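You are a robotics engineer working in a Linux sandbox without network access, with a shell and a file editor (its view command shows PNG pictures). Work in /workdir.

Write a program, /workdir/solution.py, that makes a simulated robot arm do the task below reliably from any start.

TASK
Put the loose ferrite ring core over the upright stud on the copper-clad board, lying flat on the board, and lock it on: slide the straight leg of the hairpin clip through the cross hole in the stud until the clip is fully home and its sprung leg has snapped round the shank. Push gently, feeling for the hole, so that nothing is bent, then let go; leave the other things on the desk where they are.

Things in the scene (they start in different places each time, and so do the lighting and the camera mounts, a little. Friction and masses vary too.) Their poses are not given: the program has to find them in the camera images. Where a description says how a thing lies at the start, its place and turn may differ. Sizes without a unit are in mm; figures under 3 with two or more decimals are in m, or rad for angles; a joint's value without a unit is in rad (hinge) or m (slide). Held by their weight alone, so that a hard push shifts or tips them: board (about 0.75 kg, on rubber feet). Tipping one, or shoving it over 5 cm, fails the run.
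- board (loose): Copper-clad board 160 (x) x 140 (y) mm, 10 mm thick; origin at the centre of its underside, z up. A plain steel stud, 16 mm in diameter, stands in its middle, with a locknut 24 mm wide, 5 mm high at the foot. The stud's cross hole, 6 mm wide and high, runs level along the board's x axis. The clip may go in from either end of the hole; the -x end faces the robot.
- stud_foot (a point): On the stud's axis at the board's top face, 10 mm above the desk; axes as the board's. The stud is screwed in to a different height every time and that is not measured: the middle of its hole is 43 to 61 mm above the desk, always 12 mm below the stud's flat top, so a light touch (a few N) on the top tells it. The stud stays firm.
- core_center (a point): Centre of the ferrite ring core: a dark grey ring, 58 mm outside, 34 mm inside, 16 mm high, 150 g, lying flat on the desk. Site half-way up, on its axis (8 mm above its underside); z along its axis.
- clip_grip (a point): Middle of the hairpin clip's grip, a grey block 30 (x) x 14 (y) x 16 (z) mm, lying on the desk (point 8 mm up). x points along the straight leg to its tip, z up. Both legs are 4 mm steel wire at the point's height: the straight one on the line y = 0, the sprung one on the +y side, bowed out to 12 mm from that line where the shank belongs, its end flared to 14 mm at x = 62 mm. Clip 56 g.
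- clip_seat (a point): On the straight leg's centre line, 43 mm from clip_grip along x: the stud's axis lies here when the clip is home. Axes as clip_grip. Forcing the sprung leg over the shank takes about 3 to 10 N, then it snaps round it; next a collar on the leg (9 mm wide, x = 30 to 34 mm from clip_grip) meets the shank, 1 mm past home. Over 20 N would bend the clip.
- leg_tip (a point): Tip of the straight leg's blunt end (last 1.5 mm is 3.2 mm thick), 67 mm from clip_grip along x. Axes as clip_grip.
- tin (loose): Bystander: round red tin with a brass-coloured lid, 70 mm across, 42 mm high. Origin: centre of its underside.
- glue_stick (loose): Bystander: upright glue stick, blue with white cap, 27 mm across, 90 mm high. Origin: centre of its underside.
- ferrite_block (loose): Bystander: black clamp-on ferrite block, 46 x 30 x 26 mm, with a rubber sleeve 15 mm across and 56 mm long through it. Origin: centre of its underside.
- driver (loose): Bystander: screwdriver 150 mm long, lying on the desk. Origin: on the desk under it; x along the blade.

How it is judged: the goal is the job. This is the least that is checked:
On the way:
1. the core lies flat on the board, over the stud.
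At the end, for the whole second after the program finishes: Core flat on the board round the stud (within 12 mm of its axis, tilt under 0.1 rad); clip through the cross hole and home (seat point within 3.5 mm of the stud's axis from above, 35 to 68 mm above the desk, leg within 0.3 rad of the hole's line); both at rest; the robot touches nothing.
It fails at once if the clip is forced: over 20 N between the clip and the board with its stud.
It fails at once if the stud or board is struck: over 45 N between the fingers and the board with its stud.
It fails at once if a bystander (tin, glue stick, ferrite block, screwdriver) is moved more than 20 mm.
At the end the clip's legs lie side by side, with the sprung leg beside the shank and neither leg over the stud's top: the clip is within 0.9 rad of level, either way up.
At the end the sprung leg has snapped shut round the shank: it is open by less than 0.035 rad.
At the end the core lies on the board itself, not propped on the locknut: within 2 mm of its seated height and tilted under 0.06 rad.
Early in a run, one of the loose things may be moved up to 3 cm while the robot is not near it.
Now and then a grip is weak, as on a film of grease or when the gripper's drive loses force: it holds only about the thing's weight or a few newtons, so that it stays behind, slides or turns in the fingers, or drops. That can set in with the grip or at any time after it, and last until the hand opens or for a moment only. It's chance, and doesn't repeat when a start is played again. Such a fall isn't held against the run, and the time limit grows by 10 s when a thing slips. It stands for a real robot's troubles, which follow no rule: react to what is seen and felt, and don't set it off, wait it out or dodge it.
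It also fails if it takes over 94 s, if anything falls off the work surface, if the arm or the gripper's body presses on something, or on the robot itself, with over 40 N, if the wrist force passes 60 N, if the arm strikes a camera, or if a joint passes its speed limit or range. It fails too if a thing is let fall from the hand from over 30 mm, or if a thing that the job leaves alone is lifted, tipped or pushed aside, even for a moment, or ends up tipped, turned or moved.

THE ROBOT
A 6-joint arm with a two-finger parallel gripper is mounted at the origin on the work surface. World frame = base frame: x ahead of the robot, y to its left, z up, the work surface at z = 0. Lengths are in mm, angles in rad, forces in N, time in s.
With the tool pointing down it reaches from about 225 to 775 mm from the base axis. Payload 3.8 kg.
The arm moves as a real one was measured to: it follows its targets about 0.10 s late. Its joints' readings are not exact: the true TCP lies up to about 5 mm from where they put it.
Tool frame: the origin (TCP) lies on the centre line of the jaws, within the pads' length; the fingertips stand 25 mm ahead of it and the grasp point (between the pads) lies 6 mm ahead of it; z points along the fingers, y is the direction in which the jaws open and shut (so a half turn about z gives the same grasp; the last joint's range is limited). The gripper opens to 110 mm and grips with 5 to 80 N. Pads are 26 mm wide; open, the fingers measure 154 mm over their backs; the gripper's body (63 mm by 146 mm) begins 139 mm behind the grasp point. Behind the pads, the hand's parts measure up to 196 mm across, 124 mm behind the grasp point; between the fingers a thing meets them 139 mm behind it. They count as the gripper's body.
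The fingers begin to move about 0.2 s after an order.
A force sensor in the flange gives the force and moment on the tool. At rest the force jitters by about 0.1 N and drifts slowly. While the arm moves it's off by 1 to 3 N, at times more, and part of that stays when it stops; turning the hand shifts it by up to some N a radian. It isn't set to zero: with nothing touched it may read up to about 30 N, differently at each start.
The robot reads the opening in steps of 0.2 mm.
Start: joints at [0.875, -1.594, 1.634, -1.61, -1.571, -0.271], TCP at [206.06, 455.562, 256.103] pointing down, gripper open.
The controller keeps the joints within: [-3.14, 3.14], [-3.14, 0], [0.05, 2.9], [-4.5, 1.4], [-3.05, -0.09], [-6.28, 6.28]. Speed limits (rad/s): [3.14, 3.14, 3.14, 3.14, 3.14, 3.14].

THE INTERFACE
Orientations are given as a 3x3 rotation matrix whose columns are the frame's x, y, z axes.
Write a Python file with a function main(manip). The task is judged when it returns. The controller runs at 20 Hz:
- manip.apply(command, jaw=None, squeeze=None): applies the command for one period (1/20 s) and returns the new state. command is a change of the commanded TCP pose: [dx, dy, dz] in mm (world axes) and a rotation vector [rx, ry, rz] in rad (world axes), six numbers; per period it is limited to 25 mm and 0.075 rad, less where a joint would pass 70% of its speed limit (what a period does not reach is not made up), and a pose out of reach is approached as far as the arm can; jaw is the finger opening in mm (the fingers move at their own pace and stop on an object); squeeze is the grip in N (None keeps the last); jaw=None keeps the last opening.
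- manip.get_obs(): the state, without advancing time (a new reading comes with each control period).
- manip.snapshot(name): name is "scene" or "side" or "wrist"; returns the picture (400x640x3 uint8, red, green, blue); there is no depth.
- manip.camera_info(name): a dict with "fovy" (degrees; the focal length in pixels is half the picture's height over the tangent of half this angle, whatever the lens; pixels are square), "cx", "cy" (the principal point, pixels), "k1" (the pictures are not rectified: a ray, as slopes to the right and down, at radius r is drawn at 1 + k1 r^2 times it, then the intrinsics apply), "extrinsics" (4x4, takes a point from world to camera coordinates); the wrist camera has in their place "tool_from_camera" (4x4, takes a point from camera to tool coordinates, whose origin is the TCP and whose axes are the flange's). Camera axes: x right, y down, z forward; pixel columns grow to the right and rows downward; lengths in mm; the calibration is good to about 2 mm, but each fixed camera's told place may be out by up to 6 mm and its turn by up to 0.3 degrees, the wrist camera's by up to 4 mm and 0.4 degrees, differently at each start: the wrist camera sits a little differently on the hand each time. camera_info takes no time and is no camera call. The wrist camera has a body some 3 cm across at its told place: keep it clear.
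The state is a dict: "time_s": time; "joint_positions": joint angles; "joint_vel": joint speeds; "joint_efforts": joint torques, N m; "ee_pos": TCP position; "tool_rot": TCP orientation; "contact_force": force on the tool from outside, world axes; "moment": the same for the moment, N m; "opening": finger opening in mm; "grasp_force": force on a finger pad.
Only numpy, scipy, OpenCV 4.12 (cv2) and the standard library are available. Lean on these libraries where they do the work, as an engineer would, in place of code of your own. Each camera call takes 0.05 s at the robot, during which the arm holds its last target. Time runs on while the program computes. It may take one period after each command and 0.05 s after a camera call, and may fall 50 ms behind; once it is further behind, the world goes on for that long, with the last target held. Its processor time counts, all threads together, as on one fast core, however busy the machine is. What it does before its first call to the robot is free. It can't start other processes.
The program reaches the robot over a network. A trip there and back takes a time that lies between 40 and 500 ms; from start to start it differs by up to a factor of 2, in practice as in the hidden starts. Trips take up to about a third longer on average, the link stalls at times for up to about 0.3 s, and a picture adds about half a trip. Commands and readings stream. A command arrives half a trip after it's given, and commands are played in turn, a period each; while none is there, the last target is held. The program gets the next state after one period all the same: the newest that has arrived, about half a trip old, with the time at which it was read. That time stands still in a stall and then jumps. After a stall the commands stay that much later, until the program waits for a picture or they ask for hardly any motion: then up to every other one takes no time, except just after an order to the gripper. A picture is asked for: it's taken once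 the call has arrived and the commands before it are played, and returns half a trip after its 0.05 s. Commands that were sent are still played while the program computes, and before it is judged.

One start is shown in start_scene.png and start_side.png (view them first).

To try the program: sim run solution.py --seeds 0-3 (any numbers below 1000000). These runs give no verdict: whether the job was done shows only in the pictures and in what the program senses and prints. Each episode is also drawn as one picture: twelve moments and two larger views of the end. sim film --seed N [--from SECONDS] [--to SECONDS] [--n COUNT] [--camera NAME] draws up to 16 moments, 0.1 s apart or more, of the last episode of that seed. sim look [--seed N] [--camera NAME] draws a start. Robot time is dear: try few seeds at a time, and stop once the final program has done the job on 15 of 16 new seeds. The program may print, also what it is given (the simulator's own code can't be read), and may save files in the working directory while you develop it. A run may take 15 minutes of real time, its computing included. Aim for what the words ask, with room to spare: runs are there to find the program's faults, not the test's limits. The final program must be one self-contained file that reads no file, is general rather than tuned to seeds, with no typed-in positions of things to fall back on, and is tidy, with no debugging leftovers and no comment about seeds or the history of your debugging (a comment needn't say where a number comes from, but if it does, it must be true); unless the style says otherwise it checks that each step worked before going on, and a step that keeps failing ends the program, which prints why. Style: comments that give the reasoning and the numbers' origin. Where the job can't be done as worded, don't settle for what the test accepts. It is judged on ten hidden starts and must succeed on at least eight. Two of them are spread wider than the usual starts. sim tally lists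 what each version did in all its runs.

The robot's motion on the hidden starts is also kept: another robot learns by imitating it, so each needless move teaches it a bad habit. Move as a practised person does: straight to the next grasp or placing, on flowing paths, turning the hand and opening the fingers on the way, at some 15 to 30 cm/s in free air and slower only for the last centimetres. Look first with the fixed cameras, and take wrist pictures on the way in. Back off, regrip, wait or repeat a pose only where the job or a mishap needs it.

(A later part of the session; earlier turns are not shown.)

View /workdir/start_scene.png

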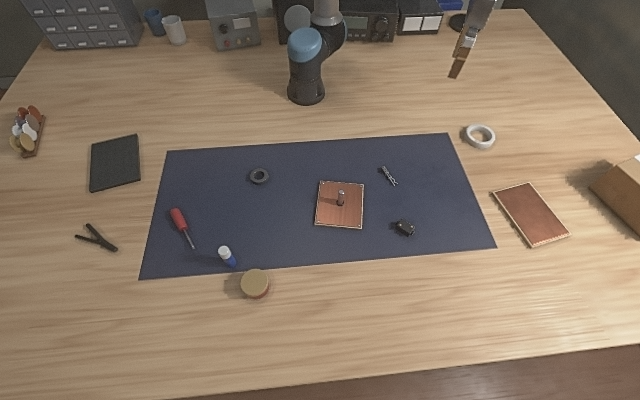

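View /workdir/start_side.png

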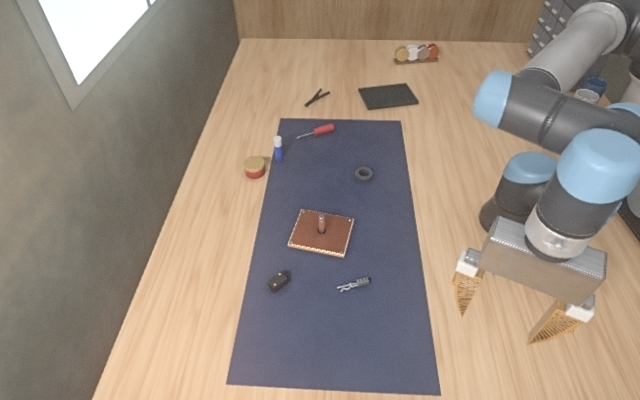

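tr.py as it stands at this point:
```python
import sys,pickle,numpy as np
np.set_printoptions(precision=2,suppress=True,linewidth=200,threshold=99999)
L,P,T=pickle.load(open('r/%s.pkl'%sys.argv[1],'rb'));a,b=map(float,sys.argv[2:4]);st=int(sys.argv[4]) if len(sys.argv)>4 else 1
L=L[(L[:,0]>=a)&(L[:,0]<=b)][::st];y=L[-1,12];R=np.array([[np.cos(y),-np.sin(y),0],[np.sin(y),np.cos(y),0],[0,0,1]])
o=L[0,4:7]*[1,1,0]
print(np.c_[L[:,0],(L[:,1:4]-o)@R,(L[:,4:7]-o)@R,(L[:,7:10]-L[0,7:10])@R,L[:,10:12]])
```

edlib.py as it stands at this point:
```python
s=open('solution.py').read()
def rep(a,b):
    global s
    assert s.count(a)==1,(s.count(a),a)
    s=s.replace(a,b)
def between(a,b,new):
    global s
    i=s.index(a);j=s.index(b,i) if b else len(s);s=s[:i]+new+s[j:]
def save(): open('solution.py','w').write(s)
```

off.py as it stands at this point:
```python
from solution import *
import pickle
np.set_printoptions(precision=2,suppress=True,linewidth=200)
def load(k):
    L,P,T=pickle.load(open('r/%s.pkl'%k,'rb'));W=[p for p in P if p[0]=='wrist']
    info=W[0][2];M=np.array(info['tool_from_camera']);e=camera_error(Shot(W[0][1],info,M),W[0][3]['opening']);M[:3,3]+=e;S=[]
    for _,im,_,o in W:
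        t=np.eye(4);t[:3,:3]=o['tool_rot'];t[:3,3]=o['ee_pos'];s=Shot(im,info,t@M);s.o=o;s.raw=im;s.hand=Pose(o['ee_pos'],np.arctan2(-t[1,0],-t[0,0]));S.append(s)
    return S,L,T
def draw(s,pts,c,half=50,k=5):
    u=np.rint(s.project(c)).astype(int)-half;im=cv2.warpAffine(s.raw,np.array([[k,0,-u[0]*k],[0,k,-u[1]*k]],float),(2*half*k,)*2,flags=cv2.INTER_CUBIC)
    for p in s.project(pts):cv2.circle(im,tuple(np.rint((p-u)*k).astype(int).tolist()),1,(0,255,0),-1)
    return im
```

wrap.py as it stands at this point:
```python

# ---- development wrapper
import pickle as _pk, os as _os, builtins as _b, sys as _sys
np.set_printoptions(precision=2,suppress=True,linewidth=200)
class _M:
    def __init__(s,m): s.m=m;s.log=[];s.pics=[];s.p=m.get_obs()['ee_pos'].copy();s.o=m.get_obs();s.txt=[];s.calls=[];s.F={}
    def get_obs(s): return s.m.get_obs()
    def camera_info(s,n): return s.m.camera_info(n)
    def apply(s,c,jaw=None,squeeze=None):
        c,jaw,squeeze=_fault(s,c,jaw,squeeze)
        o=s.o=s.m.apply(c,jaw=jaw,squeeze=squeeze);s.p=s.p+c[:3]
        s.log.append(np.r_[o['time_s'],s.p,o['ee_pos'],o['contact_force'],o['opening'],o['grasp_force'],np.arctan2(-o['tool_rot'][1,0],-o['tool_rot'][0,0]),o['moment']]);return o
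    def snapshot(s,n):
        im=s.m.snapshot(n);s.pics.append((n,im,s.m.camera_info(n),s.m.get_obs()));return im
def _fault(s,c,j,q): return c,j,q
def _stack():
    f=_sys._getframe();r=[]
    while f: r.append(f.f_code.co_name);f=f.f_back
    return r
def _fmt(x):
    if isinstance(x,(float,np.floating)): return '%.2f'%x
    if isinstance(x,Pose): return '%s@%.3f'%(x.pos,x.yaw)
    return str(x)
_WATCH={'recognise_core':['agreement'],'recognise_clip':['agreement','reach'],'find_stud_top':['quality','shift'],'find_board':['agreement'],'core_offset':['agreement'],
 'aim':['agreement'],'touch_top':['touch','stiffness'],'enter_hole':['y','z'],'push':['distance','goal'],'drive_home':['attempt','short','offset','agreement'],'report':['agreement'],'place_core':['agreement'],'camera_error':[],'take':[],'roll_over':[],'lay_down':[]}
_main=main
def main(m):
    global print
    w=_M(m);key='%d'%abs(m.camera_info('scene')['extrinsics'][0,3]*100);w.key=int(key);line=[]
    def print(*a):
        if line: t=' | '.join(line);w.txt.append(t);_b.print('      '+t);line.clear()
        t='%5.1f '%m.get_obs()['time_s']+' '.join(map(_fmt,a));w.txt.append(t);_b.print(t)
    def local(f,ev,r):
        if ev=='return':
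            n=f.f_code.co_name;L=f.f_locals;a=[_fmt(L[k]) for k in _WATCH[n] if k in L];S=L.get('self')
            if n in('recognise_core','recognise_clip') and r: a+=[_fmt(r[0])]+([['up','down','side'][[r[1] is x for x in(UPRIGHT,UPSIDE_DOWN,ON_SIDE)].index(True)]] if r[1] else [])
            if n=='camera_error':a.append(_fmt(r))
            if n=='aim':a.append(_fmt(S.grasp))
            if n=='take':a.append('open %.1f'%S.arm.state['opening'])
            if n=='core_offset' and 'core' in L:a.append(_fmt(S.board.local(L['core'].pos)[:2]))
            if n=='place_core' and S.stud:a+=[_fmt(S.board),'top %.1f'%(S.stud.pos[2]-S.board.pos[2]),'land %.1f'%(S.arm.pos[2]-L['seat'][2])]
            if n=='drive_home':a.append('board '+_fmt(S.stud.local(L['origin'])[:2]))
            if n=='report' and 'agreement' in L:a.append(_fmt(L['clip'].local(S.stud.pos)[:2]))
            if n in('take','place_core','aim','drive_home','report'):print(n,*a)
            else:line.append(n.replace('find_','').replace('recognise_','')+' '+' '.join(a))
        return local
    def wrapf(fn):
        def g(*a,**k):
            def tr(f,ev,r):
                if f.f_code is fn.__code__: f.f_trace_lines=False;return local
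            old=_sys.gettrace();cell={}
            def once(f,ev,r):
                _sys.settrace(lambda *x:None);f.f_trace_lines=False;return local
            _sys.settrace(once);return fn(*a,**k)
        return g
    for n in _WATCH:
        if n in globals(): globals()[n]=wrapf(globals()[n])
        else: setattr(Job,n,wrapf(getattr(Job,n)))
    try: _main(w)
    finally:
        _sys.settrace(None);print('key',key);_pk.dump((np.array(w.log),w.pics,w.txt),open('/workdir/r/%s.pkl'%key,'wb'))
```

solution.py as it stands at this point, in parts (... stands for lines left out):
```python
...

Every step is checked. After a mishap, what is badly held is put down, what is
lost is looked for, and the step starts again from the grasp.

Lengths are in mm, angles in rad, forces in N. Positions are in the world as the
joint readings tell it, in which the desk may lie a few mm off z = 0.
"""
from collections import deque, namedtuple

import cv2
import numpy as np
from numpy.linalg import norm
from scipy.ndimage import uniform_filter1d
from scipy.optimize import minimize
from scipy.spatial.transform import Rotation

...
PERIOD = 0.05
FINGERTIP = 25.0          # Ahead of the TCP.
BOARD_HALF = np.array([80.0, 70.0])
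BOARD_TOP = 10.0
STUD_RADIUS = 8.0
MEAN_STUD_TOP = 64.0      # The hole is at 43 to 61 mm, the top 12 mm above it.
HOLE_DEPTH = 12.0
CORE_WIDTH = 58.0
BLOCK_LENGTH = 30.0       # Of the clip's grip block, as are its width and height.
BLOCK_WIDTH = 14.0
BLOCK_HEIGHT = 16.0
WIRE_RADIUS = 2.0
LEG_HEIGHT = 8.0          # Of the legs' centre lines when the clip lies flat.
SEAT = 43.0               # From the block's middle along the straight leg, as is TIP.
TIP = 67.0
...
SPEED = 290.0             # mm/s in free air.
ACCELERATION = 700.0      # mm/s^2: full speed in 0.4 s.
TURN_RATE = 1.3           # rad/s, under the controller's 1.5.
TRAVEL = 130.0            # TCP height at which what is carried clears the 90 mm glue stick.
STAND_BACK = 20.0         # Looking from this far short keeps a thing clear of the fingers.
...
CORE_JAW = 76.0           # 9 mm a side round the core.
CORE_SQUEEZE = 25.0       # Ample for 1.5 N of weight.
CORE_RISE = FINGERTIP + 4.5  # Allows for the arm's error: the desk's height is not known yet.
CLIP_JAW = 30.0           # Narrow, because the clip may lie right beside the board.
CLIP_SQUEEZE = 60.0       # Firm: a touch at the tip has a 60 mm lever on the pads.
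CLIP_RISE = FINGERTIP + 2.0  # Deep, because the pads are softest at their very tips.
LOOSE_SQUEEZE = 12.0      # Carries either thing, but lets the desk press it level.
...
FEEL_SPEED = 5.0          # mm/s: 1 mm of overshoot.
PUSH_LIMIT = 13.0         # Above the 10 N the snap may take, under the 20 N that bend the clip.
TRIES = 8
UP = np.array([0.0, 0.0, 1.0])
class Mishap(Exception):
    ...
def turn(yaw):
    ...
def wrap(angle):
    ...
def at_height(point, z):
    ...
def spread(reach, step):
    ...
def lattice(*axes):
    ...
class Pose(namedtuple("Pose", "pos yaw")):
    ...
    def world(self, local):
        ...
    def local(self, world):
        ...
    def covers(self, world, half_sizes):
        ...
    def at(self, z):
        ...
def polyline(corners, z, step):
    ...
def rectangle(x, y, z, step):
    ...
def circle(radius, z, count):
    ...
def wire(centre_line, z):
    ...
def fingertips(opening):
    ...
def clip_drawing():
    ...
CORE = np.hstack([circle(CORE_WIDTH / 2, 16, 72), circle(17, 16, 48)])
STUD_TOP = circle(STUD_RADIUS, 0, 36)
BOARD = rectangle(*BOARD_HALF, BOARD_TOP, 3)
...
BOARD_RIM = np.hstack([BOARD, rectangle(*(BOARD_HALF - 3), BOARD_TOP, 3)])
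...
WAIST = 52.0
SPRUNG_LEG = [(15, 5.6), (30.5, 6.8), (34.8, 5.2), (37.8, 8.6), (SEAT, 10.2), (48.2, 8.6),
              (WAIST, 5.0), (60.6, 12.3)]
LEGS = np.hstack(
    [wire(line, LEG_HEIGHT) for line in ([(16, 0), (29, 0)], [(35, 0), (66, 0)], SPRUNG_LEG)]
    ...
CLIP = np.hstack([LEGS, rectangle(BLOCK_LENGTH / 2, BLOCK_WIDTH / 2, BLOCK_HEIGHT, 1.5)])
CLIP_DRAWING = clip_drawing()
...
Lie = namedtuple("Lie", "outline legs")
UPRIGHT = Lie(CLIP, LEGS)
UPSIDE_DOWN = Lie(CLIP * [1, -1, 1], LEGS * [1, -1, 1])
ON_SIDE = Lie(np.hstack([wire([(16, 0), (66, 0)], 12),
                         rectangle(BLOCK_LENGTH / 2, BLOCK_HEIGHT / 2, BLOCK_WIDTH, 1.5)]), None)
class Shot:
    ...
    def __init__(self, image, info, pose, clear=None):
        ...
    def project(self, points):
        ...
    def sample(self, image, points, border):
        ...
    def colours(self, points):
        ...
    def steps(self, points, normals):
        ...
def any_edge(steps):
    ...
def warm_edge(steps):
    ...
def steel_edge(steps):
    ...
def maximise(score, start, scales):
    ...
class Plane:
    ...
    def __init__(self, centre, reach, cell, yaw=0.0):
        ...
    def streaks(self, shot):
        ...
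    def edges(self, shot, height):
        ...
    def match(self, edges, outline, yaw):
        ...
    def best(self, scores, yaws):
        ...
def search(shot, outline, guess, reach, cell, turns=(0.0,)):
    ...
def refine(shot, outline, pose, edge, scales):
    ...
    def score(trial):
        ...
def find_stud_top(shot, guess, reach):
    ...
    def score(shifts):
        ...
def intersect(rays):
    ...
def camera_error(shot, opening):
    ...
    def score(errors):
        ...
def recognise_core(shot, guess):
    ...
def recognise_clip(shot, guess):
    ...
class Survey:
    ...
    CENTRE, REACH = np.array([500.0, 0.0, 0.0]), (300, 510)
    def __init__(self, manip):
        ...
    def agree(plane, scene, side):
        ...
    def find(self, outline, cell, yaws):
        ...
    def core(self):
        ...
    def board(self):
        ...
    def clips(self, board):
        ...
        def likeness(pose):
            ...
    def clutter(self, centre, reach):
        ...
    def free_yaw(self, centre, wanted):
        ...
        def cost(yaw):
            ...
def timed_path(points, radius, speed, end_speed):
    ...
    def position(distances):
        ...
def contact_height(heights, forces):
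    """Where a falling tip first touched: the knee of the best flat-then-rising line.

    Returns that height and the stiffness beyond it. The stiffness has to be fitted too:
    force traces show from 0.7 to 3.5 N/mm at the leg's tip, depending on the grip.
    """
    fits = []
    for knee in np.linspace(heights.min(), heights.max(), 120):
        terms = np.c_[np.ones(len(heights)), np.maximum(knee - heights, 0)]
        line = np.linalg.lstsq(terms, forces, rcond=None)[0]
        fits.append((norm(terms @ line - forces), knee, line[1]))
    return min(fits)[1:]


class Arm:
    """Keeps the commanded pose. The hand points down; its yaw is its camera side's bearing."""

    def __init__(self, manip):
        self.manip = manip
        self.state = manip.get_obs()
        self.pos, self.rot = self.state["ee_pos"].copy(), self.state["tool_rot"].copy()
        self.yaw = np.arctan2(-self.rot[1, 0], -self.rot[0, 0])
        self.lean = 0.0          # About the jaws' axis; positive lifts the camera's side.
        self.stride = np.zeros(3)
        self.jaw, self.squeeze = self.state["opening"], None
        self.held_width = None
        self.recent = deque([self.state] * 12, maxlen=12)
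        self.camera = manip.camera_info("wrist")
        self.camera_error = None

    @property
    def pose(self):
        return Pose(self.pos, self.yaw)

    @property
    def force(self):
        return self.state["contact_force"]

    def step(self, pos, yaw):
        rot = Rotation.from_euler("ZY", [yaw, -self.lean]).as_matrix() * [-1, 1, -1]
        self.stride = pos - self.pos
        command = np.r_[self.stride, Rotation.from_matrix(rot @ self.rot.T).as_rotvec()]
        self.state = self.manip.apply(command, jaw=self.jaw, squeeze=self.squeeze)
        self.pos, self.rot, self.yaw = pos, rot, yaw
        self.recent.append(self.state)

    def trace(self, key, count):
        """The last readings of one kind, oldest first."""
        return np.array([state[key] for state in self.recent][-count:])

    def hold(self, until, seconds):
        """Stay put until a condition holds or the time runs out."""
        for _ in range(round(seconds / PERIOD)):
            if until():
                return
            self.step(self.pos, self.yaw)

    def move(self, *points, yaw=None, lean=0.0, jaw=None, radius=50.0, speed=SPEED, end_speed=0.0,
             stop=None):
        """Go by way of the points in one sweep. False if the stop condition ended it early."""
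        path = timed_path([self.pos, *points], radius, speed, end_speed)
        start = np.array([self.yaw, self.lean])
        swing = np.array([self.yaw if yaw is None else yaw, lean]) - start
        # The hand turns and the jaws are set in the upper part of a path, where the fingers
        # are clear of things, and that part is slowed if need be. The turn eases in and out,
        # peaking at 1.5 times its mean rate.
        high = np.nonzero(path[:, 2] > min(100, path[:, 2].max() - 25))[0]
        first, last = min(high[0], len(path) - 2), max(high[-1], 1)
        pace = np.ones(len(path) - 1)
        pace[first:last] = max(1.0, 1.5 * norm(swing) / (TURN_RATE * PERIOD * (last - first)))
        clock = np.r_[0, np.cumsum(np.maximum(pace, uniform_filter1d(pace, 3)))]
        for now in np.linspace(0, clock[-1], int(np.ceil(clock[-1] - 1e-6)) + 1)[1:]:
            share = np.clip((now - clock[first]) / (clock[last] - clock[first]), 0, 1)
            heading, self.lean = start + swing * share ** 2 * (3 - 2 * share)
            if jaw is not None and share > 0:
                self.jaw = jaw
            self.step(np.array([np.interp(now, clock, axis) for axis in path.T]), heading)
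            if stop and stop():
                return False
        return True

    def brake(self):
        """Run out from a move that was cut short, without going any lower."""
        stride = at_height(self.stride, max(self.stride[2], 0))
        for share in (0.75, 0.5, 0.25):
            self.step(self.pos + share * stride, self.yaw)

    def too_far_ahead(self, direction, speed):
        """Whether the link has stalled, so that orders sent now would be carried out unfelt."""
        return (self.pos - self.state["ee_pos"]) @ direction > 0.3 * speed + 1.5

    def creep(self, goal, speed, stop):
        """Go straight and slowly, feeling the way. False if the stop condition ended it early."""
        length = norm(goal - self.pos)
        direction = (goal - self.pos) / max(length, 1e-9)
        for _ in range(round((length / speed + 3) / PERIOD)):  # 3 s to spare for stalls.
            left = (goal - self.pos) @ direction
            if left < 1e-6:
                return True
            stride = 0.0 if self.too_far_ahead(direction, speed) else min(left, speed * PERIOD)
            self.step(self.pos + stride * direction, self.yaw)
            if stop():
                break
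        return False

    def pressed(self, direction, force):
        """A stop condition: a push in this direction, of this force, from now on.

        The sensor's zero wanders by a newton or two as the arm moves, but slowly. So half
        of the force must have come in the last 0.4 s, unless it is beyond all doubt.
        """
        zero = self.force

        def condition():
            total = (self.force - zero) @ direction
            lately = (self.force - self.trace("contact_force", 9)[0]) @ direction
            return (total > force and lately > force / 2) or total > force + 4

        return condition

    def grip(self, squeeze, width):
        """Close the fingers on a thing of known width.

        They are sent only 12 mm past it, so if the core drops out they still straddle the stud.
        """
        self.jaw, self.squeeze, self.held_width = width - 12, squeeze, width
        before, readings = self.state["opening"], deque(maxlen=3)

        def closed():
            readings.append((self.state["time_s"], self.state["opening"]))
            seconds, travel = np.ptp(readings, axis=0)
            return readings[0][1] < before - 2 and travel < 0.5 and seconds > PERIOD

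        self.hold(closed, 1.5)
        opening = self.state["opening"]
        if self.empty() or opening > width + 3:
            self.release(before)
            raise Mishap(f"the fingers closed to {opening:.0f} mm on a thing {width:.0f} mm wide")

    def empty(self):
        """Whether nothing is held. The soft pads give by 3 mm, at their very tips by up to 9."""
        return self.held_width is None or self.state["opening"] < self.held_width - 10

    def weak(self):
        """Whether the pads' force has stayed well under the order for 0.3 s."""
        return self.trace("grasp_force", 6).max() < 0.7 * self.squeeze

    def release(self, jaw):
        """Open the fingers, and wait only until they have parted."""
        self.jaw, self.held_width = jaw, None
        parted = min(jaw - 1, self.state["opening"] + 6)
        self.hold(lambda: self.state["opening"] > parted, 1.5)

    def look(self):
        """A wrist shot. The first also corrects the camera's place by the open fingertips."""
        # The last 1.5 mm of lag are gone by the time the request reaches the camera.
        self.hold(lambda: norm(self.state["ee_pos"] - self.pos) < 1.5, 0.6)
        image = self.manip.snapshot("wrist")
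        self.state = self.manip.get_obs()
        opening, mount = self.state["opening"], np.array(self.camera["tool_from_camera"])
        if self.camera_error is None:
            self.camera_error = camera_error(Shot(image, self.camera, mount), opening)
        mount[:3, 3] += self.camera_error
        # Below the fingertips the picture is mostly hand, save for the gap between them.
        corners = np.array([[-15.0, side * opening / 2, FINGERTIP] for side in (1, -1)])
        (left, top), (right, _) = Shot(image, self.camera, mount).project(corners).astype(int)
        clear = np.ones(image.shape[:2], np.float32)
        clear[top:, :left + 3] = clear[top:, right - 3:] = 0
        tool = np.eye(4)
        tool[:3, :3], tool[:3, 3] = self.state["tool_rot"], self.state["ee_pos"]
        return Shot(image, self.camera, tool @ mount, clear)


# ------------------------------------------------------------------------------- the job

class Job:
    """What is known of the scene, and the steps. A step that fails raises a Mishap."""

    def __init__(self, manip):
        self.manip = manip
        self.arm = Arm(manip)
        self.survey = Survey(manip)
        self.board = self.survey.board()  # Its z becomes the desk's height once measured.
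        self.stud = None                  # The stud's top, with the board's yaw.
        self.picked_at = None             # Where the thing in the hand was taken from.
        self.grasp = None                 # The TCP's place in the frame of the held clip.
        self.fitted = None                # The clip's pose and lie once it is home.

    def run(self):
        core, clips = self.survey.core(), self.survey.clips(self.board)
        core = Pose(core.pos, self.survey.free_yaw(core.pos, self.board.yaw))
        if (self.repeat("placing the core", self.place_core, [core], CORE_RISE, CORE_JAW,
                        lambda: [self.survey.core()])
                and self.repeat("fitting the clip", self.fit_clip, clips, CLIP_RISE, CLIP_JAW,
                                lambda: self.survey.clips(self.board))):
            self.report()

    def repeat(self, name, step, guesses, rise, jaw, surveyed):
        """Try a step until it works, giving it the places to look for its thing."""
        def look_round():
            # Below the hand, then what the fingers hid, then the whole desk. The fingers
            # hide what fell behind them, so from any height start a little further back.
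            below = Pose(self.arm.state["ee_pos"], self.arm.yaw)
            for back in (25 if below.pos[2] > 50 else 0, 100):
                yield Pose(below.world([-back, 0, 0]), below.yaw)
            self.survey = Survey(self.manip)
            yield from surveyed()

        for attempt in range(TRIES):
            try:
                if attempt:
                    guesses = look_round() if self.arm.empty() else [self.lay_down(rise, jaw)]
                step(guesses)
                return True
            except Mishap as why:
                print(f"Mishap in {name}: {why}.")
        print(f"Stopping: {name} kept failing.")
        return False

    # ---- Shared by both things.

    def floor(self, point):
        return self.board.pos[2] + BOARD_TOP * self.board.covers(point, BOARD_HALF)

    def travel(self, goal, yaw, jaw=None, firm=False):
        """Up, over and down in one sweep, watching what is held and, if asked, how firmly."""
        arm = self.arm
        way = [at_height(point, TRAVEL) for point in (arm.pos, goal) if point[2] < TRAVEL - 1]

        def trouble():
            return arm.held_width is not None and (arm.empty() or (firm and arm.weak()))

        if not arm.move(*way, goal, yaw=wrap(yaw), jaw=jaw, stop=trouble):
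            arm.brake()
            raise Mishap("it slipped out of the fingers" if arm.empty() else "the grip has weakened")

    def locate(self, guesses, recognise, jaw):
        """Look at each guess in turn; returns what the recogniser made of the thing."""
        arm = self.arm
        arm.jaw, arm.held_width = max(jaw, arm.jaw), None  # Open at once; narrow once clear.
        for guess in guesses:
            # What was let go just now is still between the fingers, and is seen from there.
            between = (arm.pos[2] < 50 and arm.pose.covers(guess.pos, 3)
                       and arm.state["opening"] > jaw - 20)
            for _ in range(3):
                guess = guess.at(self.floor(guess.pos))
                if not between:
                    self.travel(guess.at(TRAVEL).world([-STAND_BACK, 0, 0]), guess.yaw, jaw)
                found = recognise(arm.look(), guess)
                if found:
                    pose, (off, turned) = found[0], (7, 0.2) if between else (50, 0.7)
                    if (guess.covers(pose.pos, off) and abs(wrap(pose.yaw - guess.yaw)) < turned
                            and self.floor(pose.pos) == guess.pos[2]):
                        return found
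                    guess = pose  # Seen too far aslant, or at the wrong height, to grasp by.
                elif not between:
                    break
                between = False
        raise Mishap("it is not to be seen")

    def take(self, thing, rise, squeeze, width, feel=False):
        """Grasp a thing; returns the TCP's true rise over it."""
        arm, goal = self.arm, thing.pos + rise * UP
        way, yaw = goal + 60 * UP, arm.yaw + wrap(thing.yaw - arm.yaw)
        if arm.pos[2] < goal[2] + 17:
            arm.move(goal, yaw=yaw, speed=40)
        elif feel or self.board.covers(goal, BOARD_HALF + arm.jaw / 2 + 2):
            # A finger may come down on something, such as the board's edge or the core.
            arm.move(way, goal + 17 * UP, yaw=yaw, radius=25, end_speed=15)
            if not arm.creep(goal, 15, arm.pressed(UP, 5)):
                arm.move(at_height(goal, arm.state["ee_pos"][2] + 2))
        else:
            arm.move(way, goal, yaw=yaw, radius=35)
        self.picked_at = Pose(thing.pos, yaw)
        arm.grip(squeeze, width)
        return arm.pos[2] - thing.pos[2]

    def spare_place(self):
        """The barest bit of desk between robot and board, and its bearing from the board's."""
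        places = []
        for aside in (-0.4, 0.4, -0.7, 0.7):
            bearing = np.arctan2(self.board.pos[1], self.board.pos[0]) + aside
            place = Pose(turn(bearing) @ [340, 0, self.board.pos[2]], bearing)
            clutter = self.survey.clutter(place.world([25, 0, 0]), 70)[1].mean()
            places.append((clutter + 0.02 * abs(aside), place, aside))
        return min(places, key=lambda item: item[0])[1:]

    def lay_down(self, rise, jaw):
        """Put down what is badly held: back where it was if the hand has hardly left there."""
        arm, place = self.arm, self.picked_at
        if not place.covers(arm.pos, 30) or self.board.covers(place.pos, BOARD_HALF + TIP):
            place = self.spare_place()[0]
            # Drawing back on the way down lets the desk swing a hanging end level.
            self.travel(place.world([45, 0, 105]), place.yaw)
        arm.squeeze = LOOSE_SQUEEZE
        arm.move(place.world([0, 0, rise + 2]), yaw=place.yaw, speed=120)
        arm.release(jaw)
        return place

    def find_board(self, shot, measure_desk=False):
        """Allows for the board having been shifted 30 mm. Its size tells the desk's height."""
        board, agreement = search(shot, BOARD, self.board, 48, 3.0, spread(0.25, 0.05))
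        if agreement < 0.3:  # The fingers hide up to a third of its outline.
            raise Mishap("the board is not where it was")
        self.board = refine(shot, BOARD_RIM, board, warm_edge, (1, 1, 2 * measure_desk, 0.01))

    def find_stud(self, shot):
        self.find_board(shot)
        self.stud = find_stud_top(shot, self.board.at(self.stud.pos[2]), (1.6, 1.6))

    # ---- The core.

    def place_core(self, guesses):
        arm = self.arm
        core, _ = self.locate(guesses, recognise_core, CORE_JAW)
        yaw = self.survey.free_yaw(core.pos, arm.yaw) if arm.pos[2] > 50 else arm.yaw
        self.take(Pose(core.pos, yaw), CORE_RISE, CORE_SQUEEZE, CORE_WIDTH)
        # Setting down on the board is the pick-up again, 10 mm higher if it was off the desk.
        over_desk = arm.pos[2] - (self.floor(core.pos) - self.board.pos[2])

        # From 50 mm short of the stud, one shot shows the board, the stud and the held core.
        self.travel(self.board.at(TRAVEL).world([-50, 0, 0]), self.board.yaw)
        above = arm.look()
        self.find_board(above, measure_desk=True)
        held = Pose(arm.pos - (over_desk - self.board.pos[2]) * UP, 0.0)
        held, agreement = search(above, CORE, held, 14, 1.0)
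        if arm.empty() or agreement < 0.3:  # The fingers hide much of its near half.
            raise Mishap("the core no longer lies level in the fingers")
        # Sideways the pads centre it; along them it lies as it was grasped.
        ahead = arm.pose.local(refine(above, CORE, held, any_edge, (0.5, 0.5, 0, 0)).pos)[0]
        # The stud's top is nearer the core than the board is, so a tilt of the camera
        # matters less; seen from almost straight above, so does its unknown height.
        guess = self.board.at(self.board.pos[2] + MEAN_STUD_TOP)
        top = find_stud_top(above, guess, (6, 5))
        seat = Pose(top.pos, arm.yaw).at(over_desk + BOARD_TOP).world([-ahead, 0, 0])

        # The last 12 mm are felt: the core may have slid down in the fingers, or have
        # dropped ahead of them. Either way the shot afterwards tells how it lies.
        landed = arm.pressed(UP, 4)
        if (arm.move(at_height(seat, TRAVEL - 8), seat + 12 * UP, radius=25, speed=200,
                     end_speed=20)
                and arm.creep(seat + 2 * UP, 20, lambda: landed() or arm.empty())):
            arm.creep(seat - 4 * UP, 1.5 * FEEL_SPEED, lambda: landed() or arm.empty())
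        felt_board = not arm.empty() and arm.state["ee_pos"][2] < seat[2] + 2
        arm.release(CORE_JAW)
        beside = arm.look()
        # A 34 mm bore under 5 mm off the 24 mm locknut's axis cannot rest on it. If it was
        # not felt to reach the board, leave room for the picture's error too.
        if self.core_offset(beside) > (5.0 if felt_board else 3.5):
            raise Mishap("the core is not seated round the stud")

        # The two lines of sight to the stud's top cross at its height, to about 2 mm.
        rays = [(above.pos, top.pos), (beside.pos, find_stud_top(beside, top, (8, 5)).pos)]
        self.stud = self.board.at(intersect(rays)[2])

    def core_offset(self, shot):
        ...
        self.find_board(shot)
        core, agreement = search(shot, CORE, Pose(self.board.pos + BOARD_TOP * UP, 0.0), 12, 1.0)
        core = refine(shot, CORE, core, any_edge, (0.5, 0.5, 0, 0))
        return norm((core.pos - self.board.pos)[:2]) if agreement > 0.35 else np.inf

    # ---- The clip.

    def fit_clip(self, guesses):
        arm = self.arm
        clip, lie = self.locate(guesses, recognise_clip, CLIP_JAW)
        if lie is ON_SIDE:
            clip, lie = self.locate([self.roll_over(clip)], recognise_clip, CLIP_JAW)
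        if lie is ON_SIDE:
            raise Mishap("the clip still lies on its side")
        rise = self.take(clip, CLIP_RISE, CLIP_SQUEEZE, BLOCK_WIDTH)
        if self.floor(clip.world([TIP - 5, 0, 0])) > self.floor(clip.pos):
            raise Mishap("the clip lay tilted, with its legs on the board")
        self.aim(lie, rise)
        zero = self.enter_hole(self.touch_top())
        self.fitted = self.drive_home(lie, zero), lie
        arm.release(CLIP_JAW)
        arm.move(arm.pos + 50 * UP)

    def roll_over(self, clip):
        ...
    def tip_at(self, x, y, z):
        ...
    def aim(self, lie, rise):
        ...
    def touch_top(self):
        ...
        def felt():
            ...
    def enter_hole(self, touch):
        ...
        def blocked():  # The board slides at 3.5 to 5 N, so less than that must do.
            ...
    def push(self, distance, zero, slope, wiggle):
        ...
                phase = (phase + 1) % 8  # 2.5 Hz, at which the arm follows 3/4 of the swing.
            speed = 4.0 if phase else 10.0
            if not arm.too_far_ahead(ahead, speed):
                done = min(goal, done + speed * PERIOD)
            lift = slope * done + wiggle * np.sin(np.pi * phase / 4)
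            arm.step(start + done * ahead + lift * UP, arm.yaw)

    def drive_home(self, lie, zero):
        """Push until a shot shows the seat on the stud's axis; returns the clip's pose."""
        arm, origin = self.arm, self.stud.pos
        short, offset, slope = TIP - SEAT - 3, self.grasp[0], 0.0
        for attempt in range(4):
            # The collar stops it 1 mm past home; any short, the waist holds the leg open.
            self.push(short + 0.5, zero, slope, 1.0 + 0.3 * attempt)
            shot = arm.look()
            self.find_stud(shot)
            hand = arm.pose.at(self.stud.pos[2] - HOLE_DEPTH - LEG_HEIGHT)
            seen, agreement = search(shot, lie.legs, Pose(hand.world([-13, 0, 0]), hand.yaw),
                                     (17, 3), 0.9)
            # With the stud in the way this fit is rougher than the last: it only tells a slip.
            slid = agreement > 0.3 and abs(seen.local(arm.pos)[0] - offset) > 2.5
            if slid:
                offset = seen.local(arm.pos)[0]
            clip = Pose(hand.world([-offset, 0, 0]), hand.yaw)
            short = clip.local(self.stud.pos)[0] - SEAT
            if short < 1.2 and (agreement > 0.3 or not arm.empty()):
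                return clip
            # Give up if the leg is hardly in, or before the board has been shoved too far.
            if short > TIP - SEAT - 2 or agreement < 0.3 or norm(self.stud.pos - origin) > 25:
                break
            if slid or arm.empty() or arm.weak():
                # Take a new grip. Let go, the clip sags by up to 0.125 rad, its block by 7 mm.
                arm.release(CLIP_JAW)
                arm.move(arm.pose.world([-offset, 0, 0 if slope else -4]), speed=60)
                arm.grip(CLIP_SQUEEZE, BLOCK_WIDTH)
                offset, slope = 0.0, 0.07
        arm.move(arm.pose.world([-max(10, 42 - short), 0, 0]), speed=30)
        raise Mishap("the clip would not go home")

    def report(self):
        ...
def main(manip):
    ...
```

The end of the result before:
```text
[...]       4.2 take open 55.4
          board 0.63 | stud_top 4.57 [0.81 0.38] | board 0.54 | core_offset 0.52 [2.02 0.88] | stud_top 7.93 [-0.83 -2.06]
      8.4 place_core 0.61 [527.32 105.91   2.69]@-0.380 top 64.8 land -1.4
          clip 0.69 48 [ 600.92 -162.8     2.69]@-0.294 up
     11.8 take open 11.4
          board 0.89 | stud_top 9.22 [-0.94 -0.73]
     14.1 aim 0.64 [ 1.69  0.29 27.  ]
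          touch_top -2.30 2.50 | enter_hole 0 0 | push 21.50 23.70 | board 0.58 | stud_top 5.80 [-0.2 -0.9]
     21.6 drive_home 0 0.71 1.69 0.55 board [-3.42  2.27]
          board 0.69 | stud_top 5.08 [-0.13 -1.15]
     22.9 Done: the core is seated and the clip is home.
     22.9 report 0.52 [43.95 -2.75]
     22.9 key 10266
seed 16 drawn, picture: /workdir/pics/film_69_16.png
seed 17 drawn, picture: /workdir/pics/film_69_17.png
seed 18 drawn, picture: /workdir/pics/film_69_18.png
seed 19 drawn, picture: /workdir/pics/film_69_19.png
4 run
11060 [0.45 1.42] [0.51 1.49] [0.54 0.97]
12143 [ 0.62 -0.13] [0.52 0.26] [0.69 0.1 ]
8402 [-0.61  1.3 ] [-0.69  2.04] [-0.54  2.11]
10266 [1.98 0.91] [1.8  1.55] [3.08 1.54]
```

```bash
cd /workdir && cat > t13.py <<'E'
import sys,pickle,numpy as np
np.set_printoptions(precision=1,suppress=True,linewidth=200)
for k in sys.argv[1:]:
    L,P,T=pickle.load(open('r/%s.pkl'%k,'rb'));t=lambda n:float([x for x in T if n in x and not x.startswith(('board','touch','clip','camera'))][-1].split()[0])
    tc,ta,td=t('place_core'),t(' aim'),t('drive_home');o=[]
    for a,b in((tc-1.6,tc),(ta,ta+2),(ta+2.5,td+.5)):
        M=L[(L[:,0]>=a)&(L[:,0]<=b)];F=M[:,7:10]-np.median(M[:8,7:10],0);y=M[-1,12];F=F@np.array([[np.cos(y),-np.sin(y),0],[np.sin(y),np.cos(y),0],[0,0,1]]);i=np.linalg.norm(F,axis=1).argmax();o.append(F[i])
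    print(k,*o)
E
python3 t13.py 5568 10258 10852 13197 11060 12143 8402 10266; python3 tr.py 11060 9 10.4; python3 tr.py 10266 17.5 22 2
```

```text
5568 [-0.4 -1.   6. ] [-0.3  0.3  2.6] [-4.1  2.1 -0.5]
10258 [-3.1 -0.2 16.9] [-0.9 -0.3  2.7] [-3.7  3.9 -0. ]
10852 [-2.3  1.3 15.9] [-0.1 -0.8  2.5] [-3.7  2.5 -0.5]
13197 [-3.4 -1.2 17.2] [-0.7  0.2  4.8] [-3.9  2.2 -0.4]
11060 [-4.7 -0.1 18.4] [-0.5 -0.   2.5] [-3.4  3.1 -0.3]
12143 [-4.7 -0.8 18.7] [-1.5  0.3  4.9] [-4.2  2.6 -0.4]
8402 [-3.5 -0.9 17.9] [-0.5 -0.1  4.9] [-3.6  3.3 -0.2]
10266 [-2.6 -1.5 16.6] [ 0.8 -0.2 -1. ] [-2.5  3.3 -3.7]
[[ 9.04  0.08 -0.02 41.5   0.    0.   45.    0.    0.    0.   55.   25.  ]
 [ 9.1   0.08 -0.02 41.12  0.02 -0.02 43.84 -0.03  0.08  0.33 55.   25.  ]
 [ 9.14  0.08 -0.02 40.75 -0.01 -0.03 43.   -0.29 -0.37  0.16 55.   25.  ]
 [ 9.2   0.08 -0.02 40.38 -0.04 -0.04 41.97 -0.25 -0.51 -0.08 55.   25.  ]
 [ 9.24  0.08 -0.02 40.   -0.06 -0.02 41.55 -0.3  -0.12 -0.03 55.   25.  ]
 [ 9.3   0.08 -0.02 39.62 -0.01 -0.03 41.16  0.02 -0.16  0.79 55.   25.  ]
 [ 9.35  0.08 -0.02 39.25 -0.02 -0.02 40.79 -0.21 -0.21  0.8  55.   25.  ]
 [ 9.39  0.08 -0.02 38.88 -0.   -0.01 40.5  -0.23 -0.28  0.36 55.   25.  ]
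 [ 9.44  0.08 -0.02 38.5  -0.   -0.   40.12 -0.68  0.13  0.67 55.   25.  ]
 [ 9.5   0.08 -0.02 38.12  0.04 -0.02 39.75 -1.64 -0.18  4.95 55.   25.  ]
 [ 9.54  0.08 -0.02 38.12  0.2  -0.05 39.64 -1.98 -0.12  7.92 55.2  25.  ]
 [ 9.59  0.08 -0.02 38.12  0.38 -0.06 39.55 -2.8  -0.06 11.92 55.2  25.01]
 [ 9.65  0.08 -0.02 38.12  0.6  -0.06 39.44 -4.03 -0.33 15.91 55.2  25.01]
 [ 9.69  0.08 -0.02 38.12  0.69 -0.05 39.35 -4.84 -0.58 18.49 55.2  25.02]
 [ 9.75  0.08 -0.02 38.12  0.78 -0.05 39.34 -4.64 -0.38 18.58 55.2  25.02]
 [ 9.8   0.08 -0.02 38.12  0.79 -0.04 39.33 -4.73 -0.11 18.52 55.2  25.02]
 [ 9.85  0.08 -0.02 38.12  0.8  -0.04 39.32 -0.43 -0.86  7.36 56.74  2.74]
 [ 9.9   0.08 -0.02 38.12  0.33 -0.02 38.63 -0.75 -0.39  1.61 67.74  0.  ]
 [10.2   0.08 -0.02 39.03  0.08 -0.02 38.14 -0.38 -0.37  1.65 76.04  0.  ]
 [10.24  0.08 -0.02 41.63  0.09 -0.01 38.14 -0.29 -0.36  1.73 76.04  0.  ]
 [10.29  0.08 -0.02 46.    0.09 -0.03 38.15 -0.28 -0.41  1.72 76.04  0.  ]
 [10.34  0.08 -0.02 52.1   0.02 -0.03 38.25 -0.26 -0.25  1.38 76.04  0.  ]
 [10.39  0.08 -0.02 59.97 -0.05 -0.03 39.01 -0.36 -0.09  0.26 76.04  0.  ]]
[[17.54  1.53  0.03 70.22  0.    0.   70.16  0.    0.    0.   11.39 60.  ]
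 [17.63  2.33  0.03 70.22  0.78  0.02 70.19  0.24  0.35 -0.45 11.39 60.  ]
 [17.74  3.13  0.03 70.22  1.64  0.02 70.17  0.07  0.3  -0.05 11.39 60.  ]
 [17.83  3.93  0.03 70.22  2.37  0.01 70.18  0.18  0.08 -0.02 11.39 60.  ]
 [17.94  4.93  0.03 70.22  3.24  0.02 70.18  0.16  0.02  0.04 11.39 60.  ]
 [18.03  6.53  0.03 70.22  3.9   0.02 70.17 -0.03  0.22  0.11 11.39 60.  ]
 [18.14  8.13  0.03 70.22  5.25  0.01 70.18  0.34  0.62 -0.22 11.39 60.  ]
 [18.24  9.73  0.03 70.22  6.79  0.02 70.16  0.14  0.03  0.03 11.39 60.  ]
 [18.34 11.33  0.03 70.22  8.4   0.02 70.17  0.13  0.76  0.13 11.39 60.  ]
 [18.44 12.63  0.03 70.22 10.01  0.03 70.19  0.3   0.76 -0.13 11.39 60.  ]
 [18.54 13.63  0.03 70.22 11.56  0.02 70.18 -0.12  0.11 -0.07 11.39 60.  ]
 [18.64 14.63  0.03 70.22 12.76  0.03 70.17  0.17  0.37  0.07 11.39 60.  ]
 [18.74 15.63  0.03 70.22 13.77  0.02 70.18  0.16  0.69  0.37 11.39 60.  ]
 [18.84 16.63  0.03 70.22 14.75  0.04 70.15 -0.21  0.83  0.17 11.39 60.  ]
 [18.94 17.63  0.03 70.22 15.66  0.1  70.13 -1.36  1.48 -0.07 11.39 60.  ]
 [19.04 18.63  0.03 70.22 16.53  0.18 70.09 -1.37  2.16  0.09 11.39 60.01]
 [19.14 19.63  0.03 70.22 17.6   0.28 70.14 -0.83  2.48  0.09 11.39 60.01]
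 [19.24 20.63  0.03 70.22 18.48  0.32 70.1  -2.41  3.27 -0.25 11.39 60.01]
 [19.33 21.03  0.03 71.22 19.34  0.39 70.07 -2.48  3.89 -0.02 11.39 60.01]
 [19.43 21.43  0.03 70.22 20.36  0.42 70.52 -0.81  3.76  0.27 11.39 60.01]
 [19.54 21.83  0.03 69.22 20.87  0.47 70.87 -1.96  3.99  0.19 11.39 60.02]
 [19.64 22.53  0.03 70.22 21.2   0.39 69.87 -1.9   3.45  0.48 11.39 60.01]
 [19.74 23.53  0.03 70.22 21.45  0.36 69.38 -2.04  2.8   0.24 11.39 60.01]
 [19.84 24.23  0.03 70.93 22.25  0.23 69.88 -2.72  1.48  0.24 11.39 60.01]
 [19.94 24.63  0.03 70.93 23.12  0.12 70.   -2.83  1.14  0.06 11.39 60.01]
 [20.04 25.03  0.03 69.52 23.75  0.1  70.65 -3.1   0.66 -0.19 11.39 60.01]
 [20.14 25.43  0.03 69.52 24.22  0.11 70.27 -3.22  1.2   0.99 11.39 60.01]
 [20.24 26.13  0.03 70.93 24.65  0.11 69.33 -2.45  1.54  0.28 11.39 60.01]
 [20.34 26.53  0.03 70.93 25.11  0.07 69.65 -2.64  1.72 -0.52 11.39 60.01]
 [20.44 26.93  0.03 69.52 25.9   0.11 70.74 -0.95  1.58  0.19 11.39 60.01]
 [20.53 27.33  0.03 69.52 26.48  0.12 70.55 -0.15  1.39  0.13 11.39 60.01]
 [20.64 28.33  0.03 70.22 26.96  0.09 69.53  0.39  1.36  0.06 11.39 60.01]
 [20.74 29.33  0.03 70.22 27.51  0.08 69.81  0.73  0.63 -0.19 11.39 60.  ]
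 [20.84 30.33  0.03 70.22 28.61  0.08 70.21  1.26  0.95 -0.02 11.39 60.  ]
 [20.94 31.33  0.03 70.22 29.57  0.03 70.23  0.43  0.66  0.37 11.39 60.  ]
 [21.04 32.33  0.03 70.22 30.45  0.04 70.17  0.01  0.35 -0.01 11.39 60.  ]
 [21.14 33.33  0.03 70.22 31.52  0.02 70.19  0.86  0.28  0.5  11.39 60.  ]
 [21.24 34.33  0.03 70.22 32.48 -0.01 70.17  0.02  0.77 -0.16 11.39 60.  ]
 [21.34 35.33  0.03 70.22 33.48 -0.05 70.15  0.59  0.07 -0.33 11.39 60.  ]
 [21.44 35.83  0.03 70.22 34.46 -0.05 70.14  0.08 -0.66 -0.01 11.39 60.  ]
 [21.73 35.83  0.03 70.22 35.73 -0.06 70.13 -0.19 -0.65  0.1  11.39 60.  ]
 [21.82 35.83  0.03 70.22 35.72 -0.07 70.11 -0.31 -0.32  0.13 11.39 60.  ]
 [21.93 35.83  0.03 70.22 35.73 -0.06 70.15 -0.15 -0.68  0.08 11.97 20.6 ]]
```

```bash
cd /workdir && cat > ed.py <<'E'
from edlib import *
rep("arm.creep(seat - 4 * UP, 1.5 * FEEL_SPEED,","arm.creep(seat - 4 * UP, FEEL_SPEED,")
rep("from collections import deque, namedtuple\n","from collections import deque, namedtuple\nfrom contextlib import suppress\n")
between("    def find_stud(self, shot):","    # ---- The core.",'''    def find_stud(self, shot):
        """Follow a nudged board. If the clip drowns the top's edge, the board's middle will do."""
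        self.find_board(shot)
        self.stud = self.board.at(self.stud.pos[2])
        with suppress(Mishap):
            self.stud = find_stud_top(shot, self.stud, (1.6, 1.6))

''')
rep('''        self.fitted = None                # The clip's pose and lie once it is home.
''','')
rep('''        if (self.repeat("placing the core", self.place_core, [core], CORE_RISE, CORE_JAW,
                        lambda: [self.survey.core()])
                and self.repeat("fitting the clip", self.fit_clip, clips, CLIP_RISE, CLIP_JAW,
                                lambda: self.survey.clips(self.board))):
            self.report()
''','''        if self.repeat("placing the core", self.place_core, [core], CORE_RISE, CORE_JAW,
                       lambda: [self.survey.core()]):
            self.repeat("fitting the clip", self.fit_clip, clips, CLIP_RISE, CLIP_JAW,
                        lambda: self.survey.clips(self.board))
''')
rep('''        self.fitted = self.drive_home(lie, zero), lie
        arm.release(CLIP_JAW)
        arm.move(arm.pos + 50 * UP)
''','''        if self.drive_home(lie, zero):
            print("Done: the core is seated and the clip is home.")
        else:
            print("The clip was pushed home, but cannot be made out now that it is let go.")
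''')
rep('''    def fit_clip(self, guesses):
        arm = self.arm
''','''    def fit_clip(self, guesses):
''')
between("    def drive_home(","def main(",'''    def sight_clip(self, outline, hand, turns=(0.0,)):
        """Look for the clip in the hole, from 4 mm ahead of the hand's pose to 30 mm behind it."""
        shot = self.arm.look()
        self.find_stud(shot)
        clip, agreement = search(shot, outline, Pose(hand.world([-13, 0, 0]), hand.yaw), (17, 3),
                                 0.9, turns)
        return clip if agreement > 0.3 else None  # Half hidden by the stud, it scores about 0.5.

    def drive_home(self, lie, zero):
        """Push until the clip is seen to be home, and let go. False if then it is not to be seen."""
        arm, origin = self.arm, self.stud.pos
        short, offset, slope = TIP - SEAT - 3, self.grasp[0], 0.0
        for attempt in range(4):
            # On to the collar, 1 mm past home: short of home, the waist holds the leg open.
            self.push(short + 1, zero, slope, 1.0 + 0.3 * attempt)
            tcp, hand = arm.pos, arm.pose.at(self.stud.pos[2] - HOLE_DEPTH - LEG_HEIGHT)
            clip = self.sight_clip(lie.legs, hand)
            # With the stud in the way this fit is rougher than the last: it only tells a slip.
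            slid = clip is not None and abs(clip.local(tcp)[0] - offset) > 2.5
            if slid:
                offset = clip.local(tcp)[0]
            short = hand.local(self.stud.pos)[0] + offset - SEAT
            if short < 1.2 and (clip is not None or not arm.empty()):
                # Check once more from above, where the block shows too. Loose in the hole,
                # the clip sags and turns a little, and the fit is good to about 2 mm.
                arm.release(CLIP_JAW)
                arm.move(tcp + 50 * UP)
                clip = self.sight_clip(lie.outline, hand, spread(0.09, 0.03))
                if clip is None or clip.local(self.stud.pos)[0] < SEAT + 2.8:
                    return clip is not None
                short, offset = clip.local(self.stud.pos)[0] - SEAT, clip.local(tcp)[0]
            # Give up if the leg is hardly in, or before the board has been shoved too far.
            if clip is None or short > TIP - SEAT - 2 or norm(self.stud.pos - origin) > 25:
                break
            if slid or arm.empty() or arm.weak():
                # Take a new grip. Let go, the clip sags by up to 0.125 rad, its block by 7 mm.
                arm.release(CLIP_JAW)
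                arm.move(hand.at(tcp[2]).world([-offset, 0, 0 if slope else -4]), speed=60)
                arm.grip(CLIP_SQUEEZE, BLOCK_WIDTH)
                offset, slope = 0.0, 0.07
        arm.move(arm.pose.world([-max(10, 42 - short), 0, 0]), speed=30)
        raise Mishap("the clip would not go home")


''')
save()
E
python3 ed.py
python3 - <<'E'
s=open('/workdir/wrap.py').read()
s=s.replace("'drive_home':['attempt','short','offset','agreement'],'report':['agreement']","'drive_home':['attempt','short','offset'],'sight_clip':['agreement']")
s=s.replace("if n=='report' and 'agreement' in L","if n=='sight_clip' and 'agreement' in L")
open('/workdir/wrap.py','w').write(s)
E
cat > t14.py <<'E'
from off import *
import re,sys,glob
for f in sorted(glob.glob('r/*.pkl')):
    k=f[2:-4];S,L,T=load(k)
    if not any('Done' in x for x in T):continue
    t=[x for x in T if 'place_core' in x][-1]
    p=np.array(re.search(r'\[(.*?)\]',t).group(1).split(),float);yaw=float(re.search(r'@(\S+)',t).group(1));b=Pose(p,yaw);top=float(re.search(r'top (\S+)',t).group(1))
    lie=UPSIDE_DOWN if re.findall(r'@\S+ (up|down)',' '.join(T))[-1]=='down' else UPRIGHT
    s=S[-1];B,a=search(s,BOARD,b,48,3.,spread(.25,.05));B=refine(s,BOARD_RIM,B,warm_edge,(1,1,0,.01));st=find_stud_top(s,B.at(B.pos[2]+top),(1.6,1.6))
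    hand=S[-2].hand.at(st.pos[2]-20);o=[]
    for sh in (0,10):
        c,a=search(s,lie.outline,Pose(hand.world([-13+sh,0,0]),hand.yaw),(17,3),.9,spread(.09,.03));o+=[round(float(a),2),round(c.local(st.pos)[0]-43,1)]
    print(k,*o)
E
python3 t14.py; awk 'length>101{print FILENAME": "FNR" "length}' solution.py; python3 -m pyflakes solution.py 2>&1 | head
```

```text
10258 0.45 0.7 0.44 0.8
10266 0.48 0.6 0.48 1.2
10391 0.5 -1.0 0.49 -1.8
10852 0.46 0.8 0.45 0.2
11060 0.47 0.5 0.46 0.2
12143 0.48 -2.2 0.47 -2.3
12539 0.51 -0.7 0.51 0.1
13197 0.45 -1.3 0.46 1.2
5568 0.48 0.5 0.48 -0.1
7321 0.51 0.4 0.52 0.7
7362 0.48 -1.6 0.47 -2.3
8402 0.46 -1.1 0.46 -0.5
9323 0.45 -0.9 0.45 -0.9
9518 0.5 1.9 0.49 1.1
```

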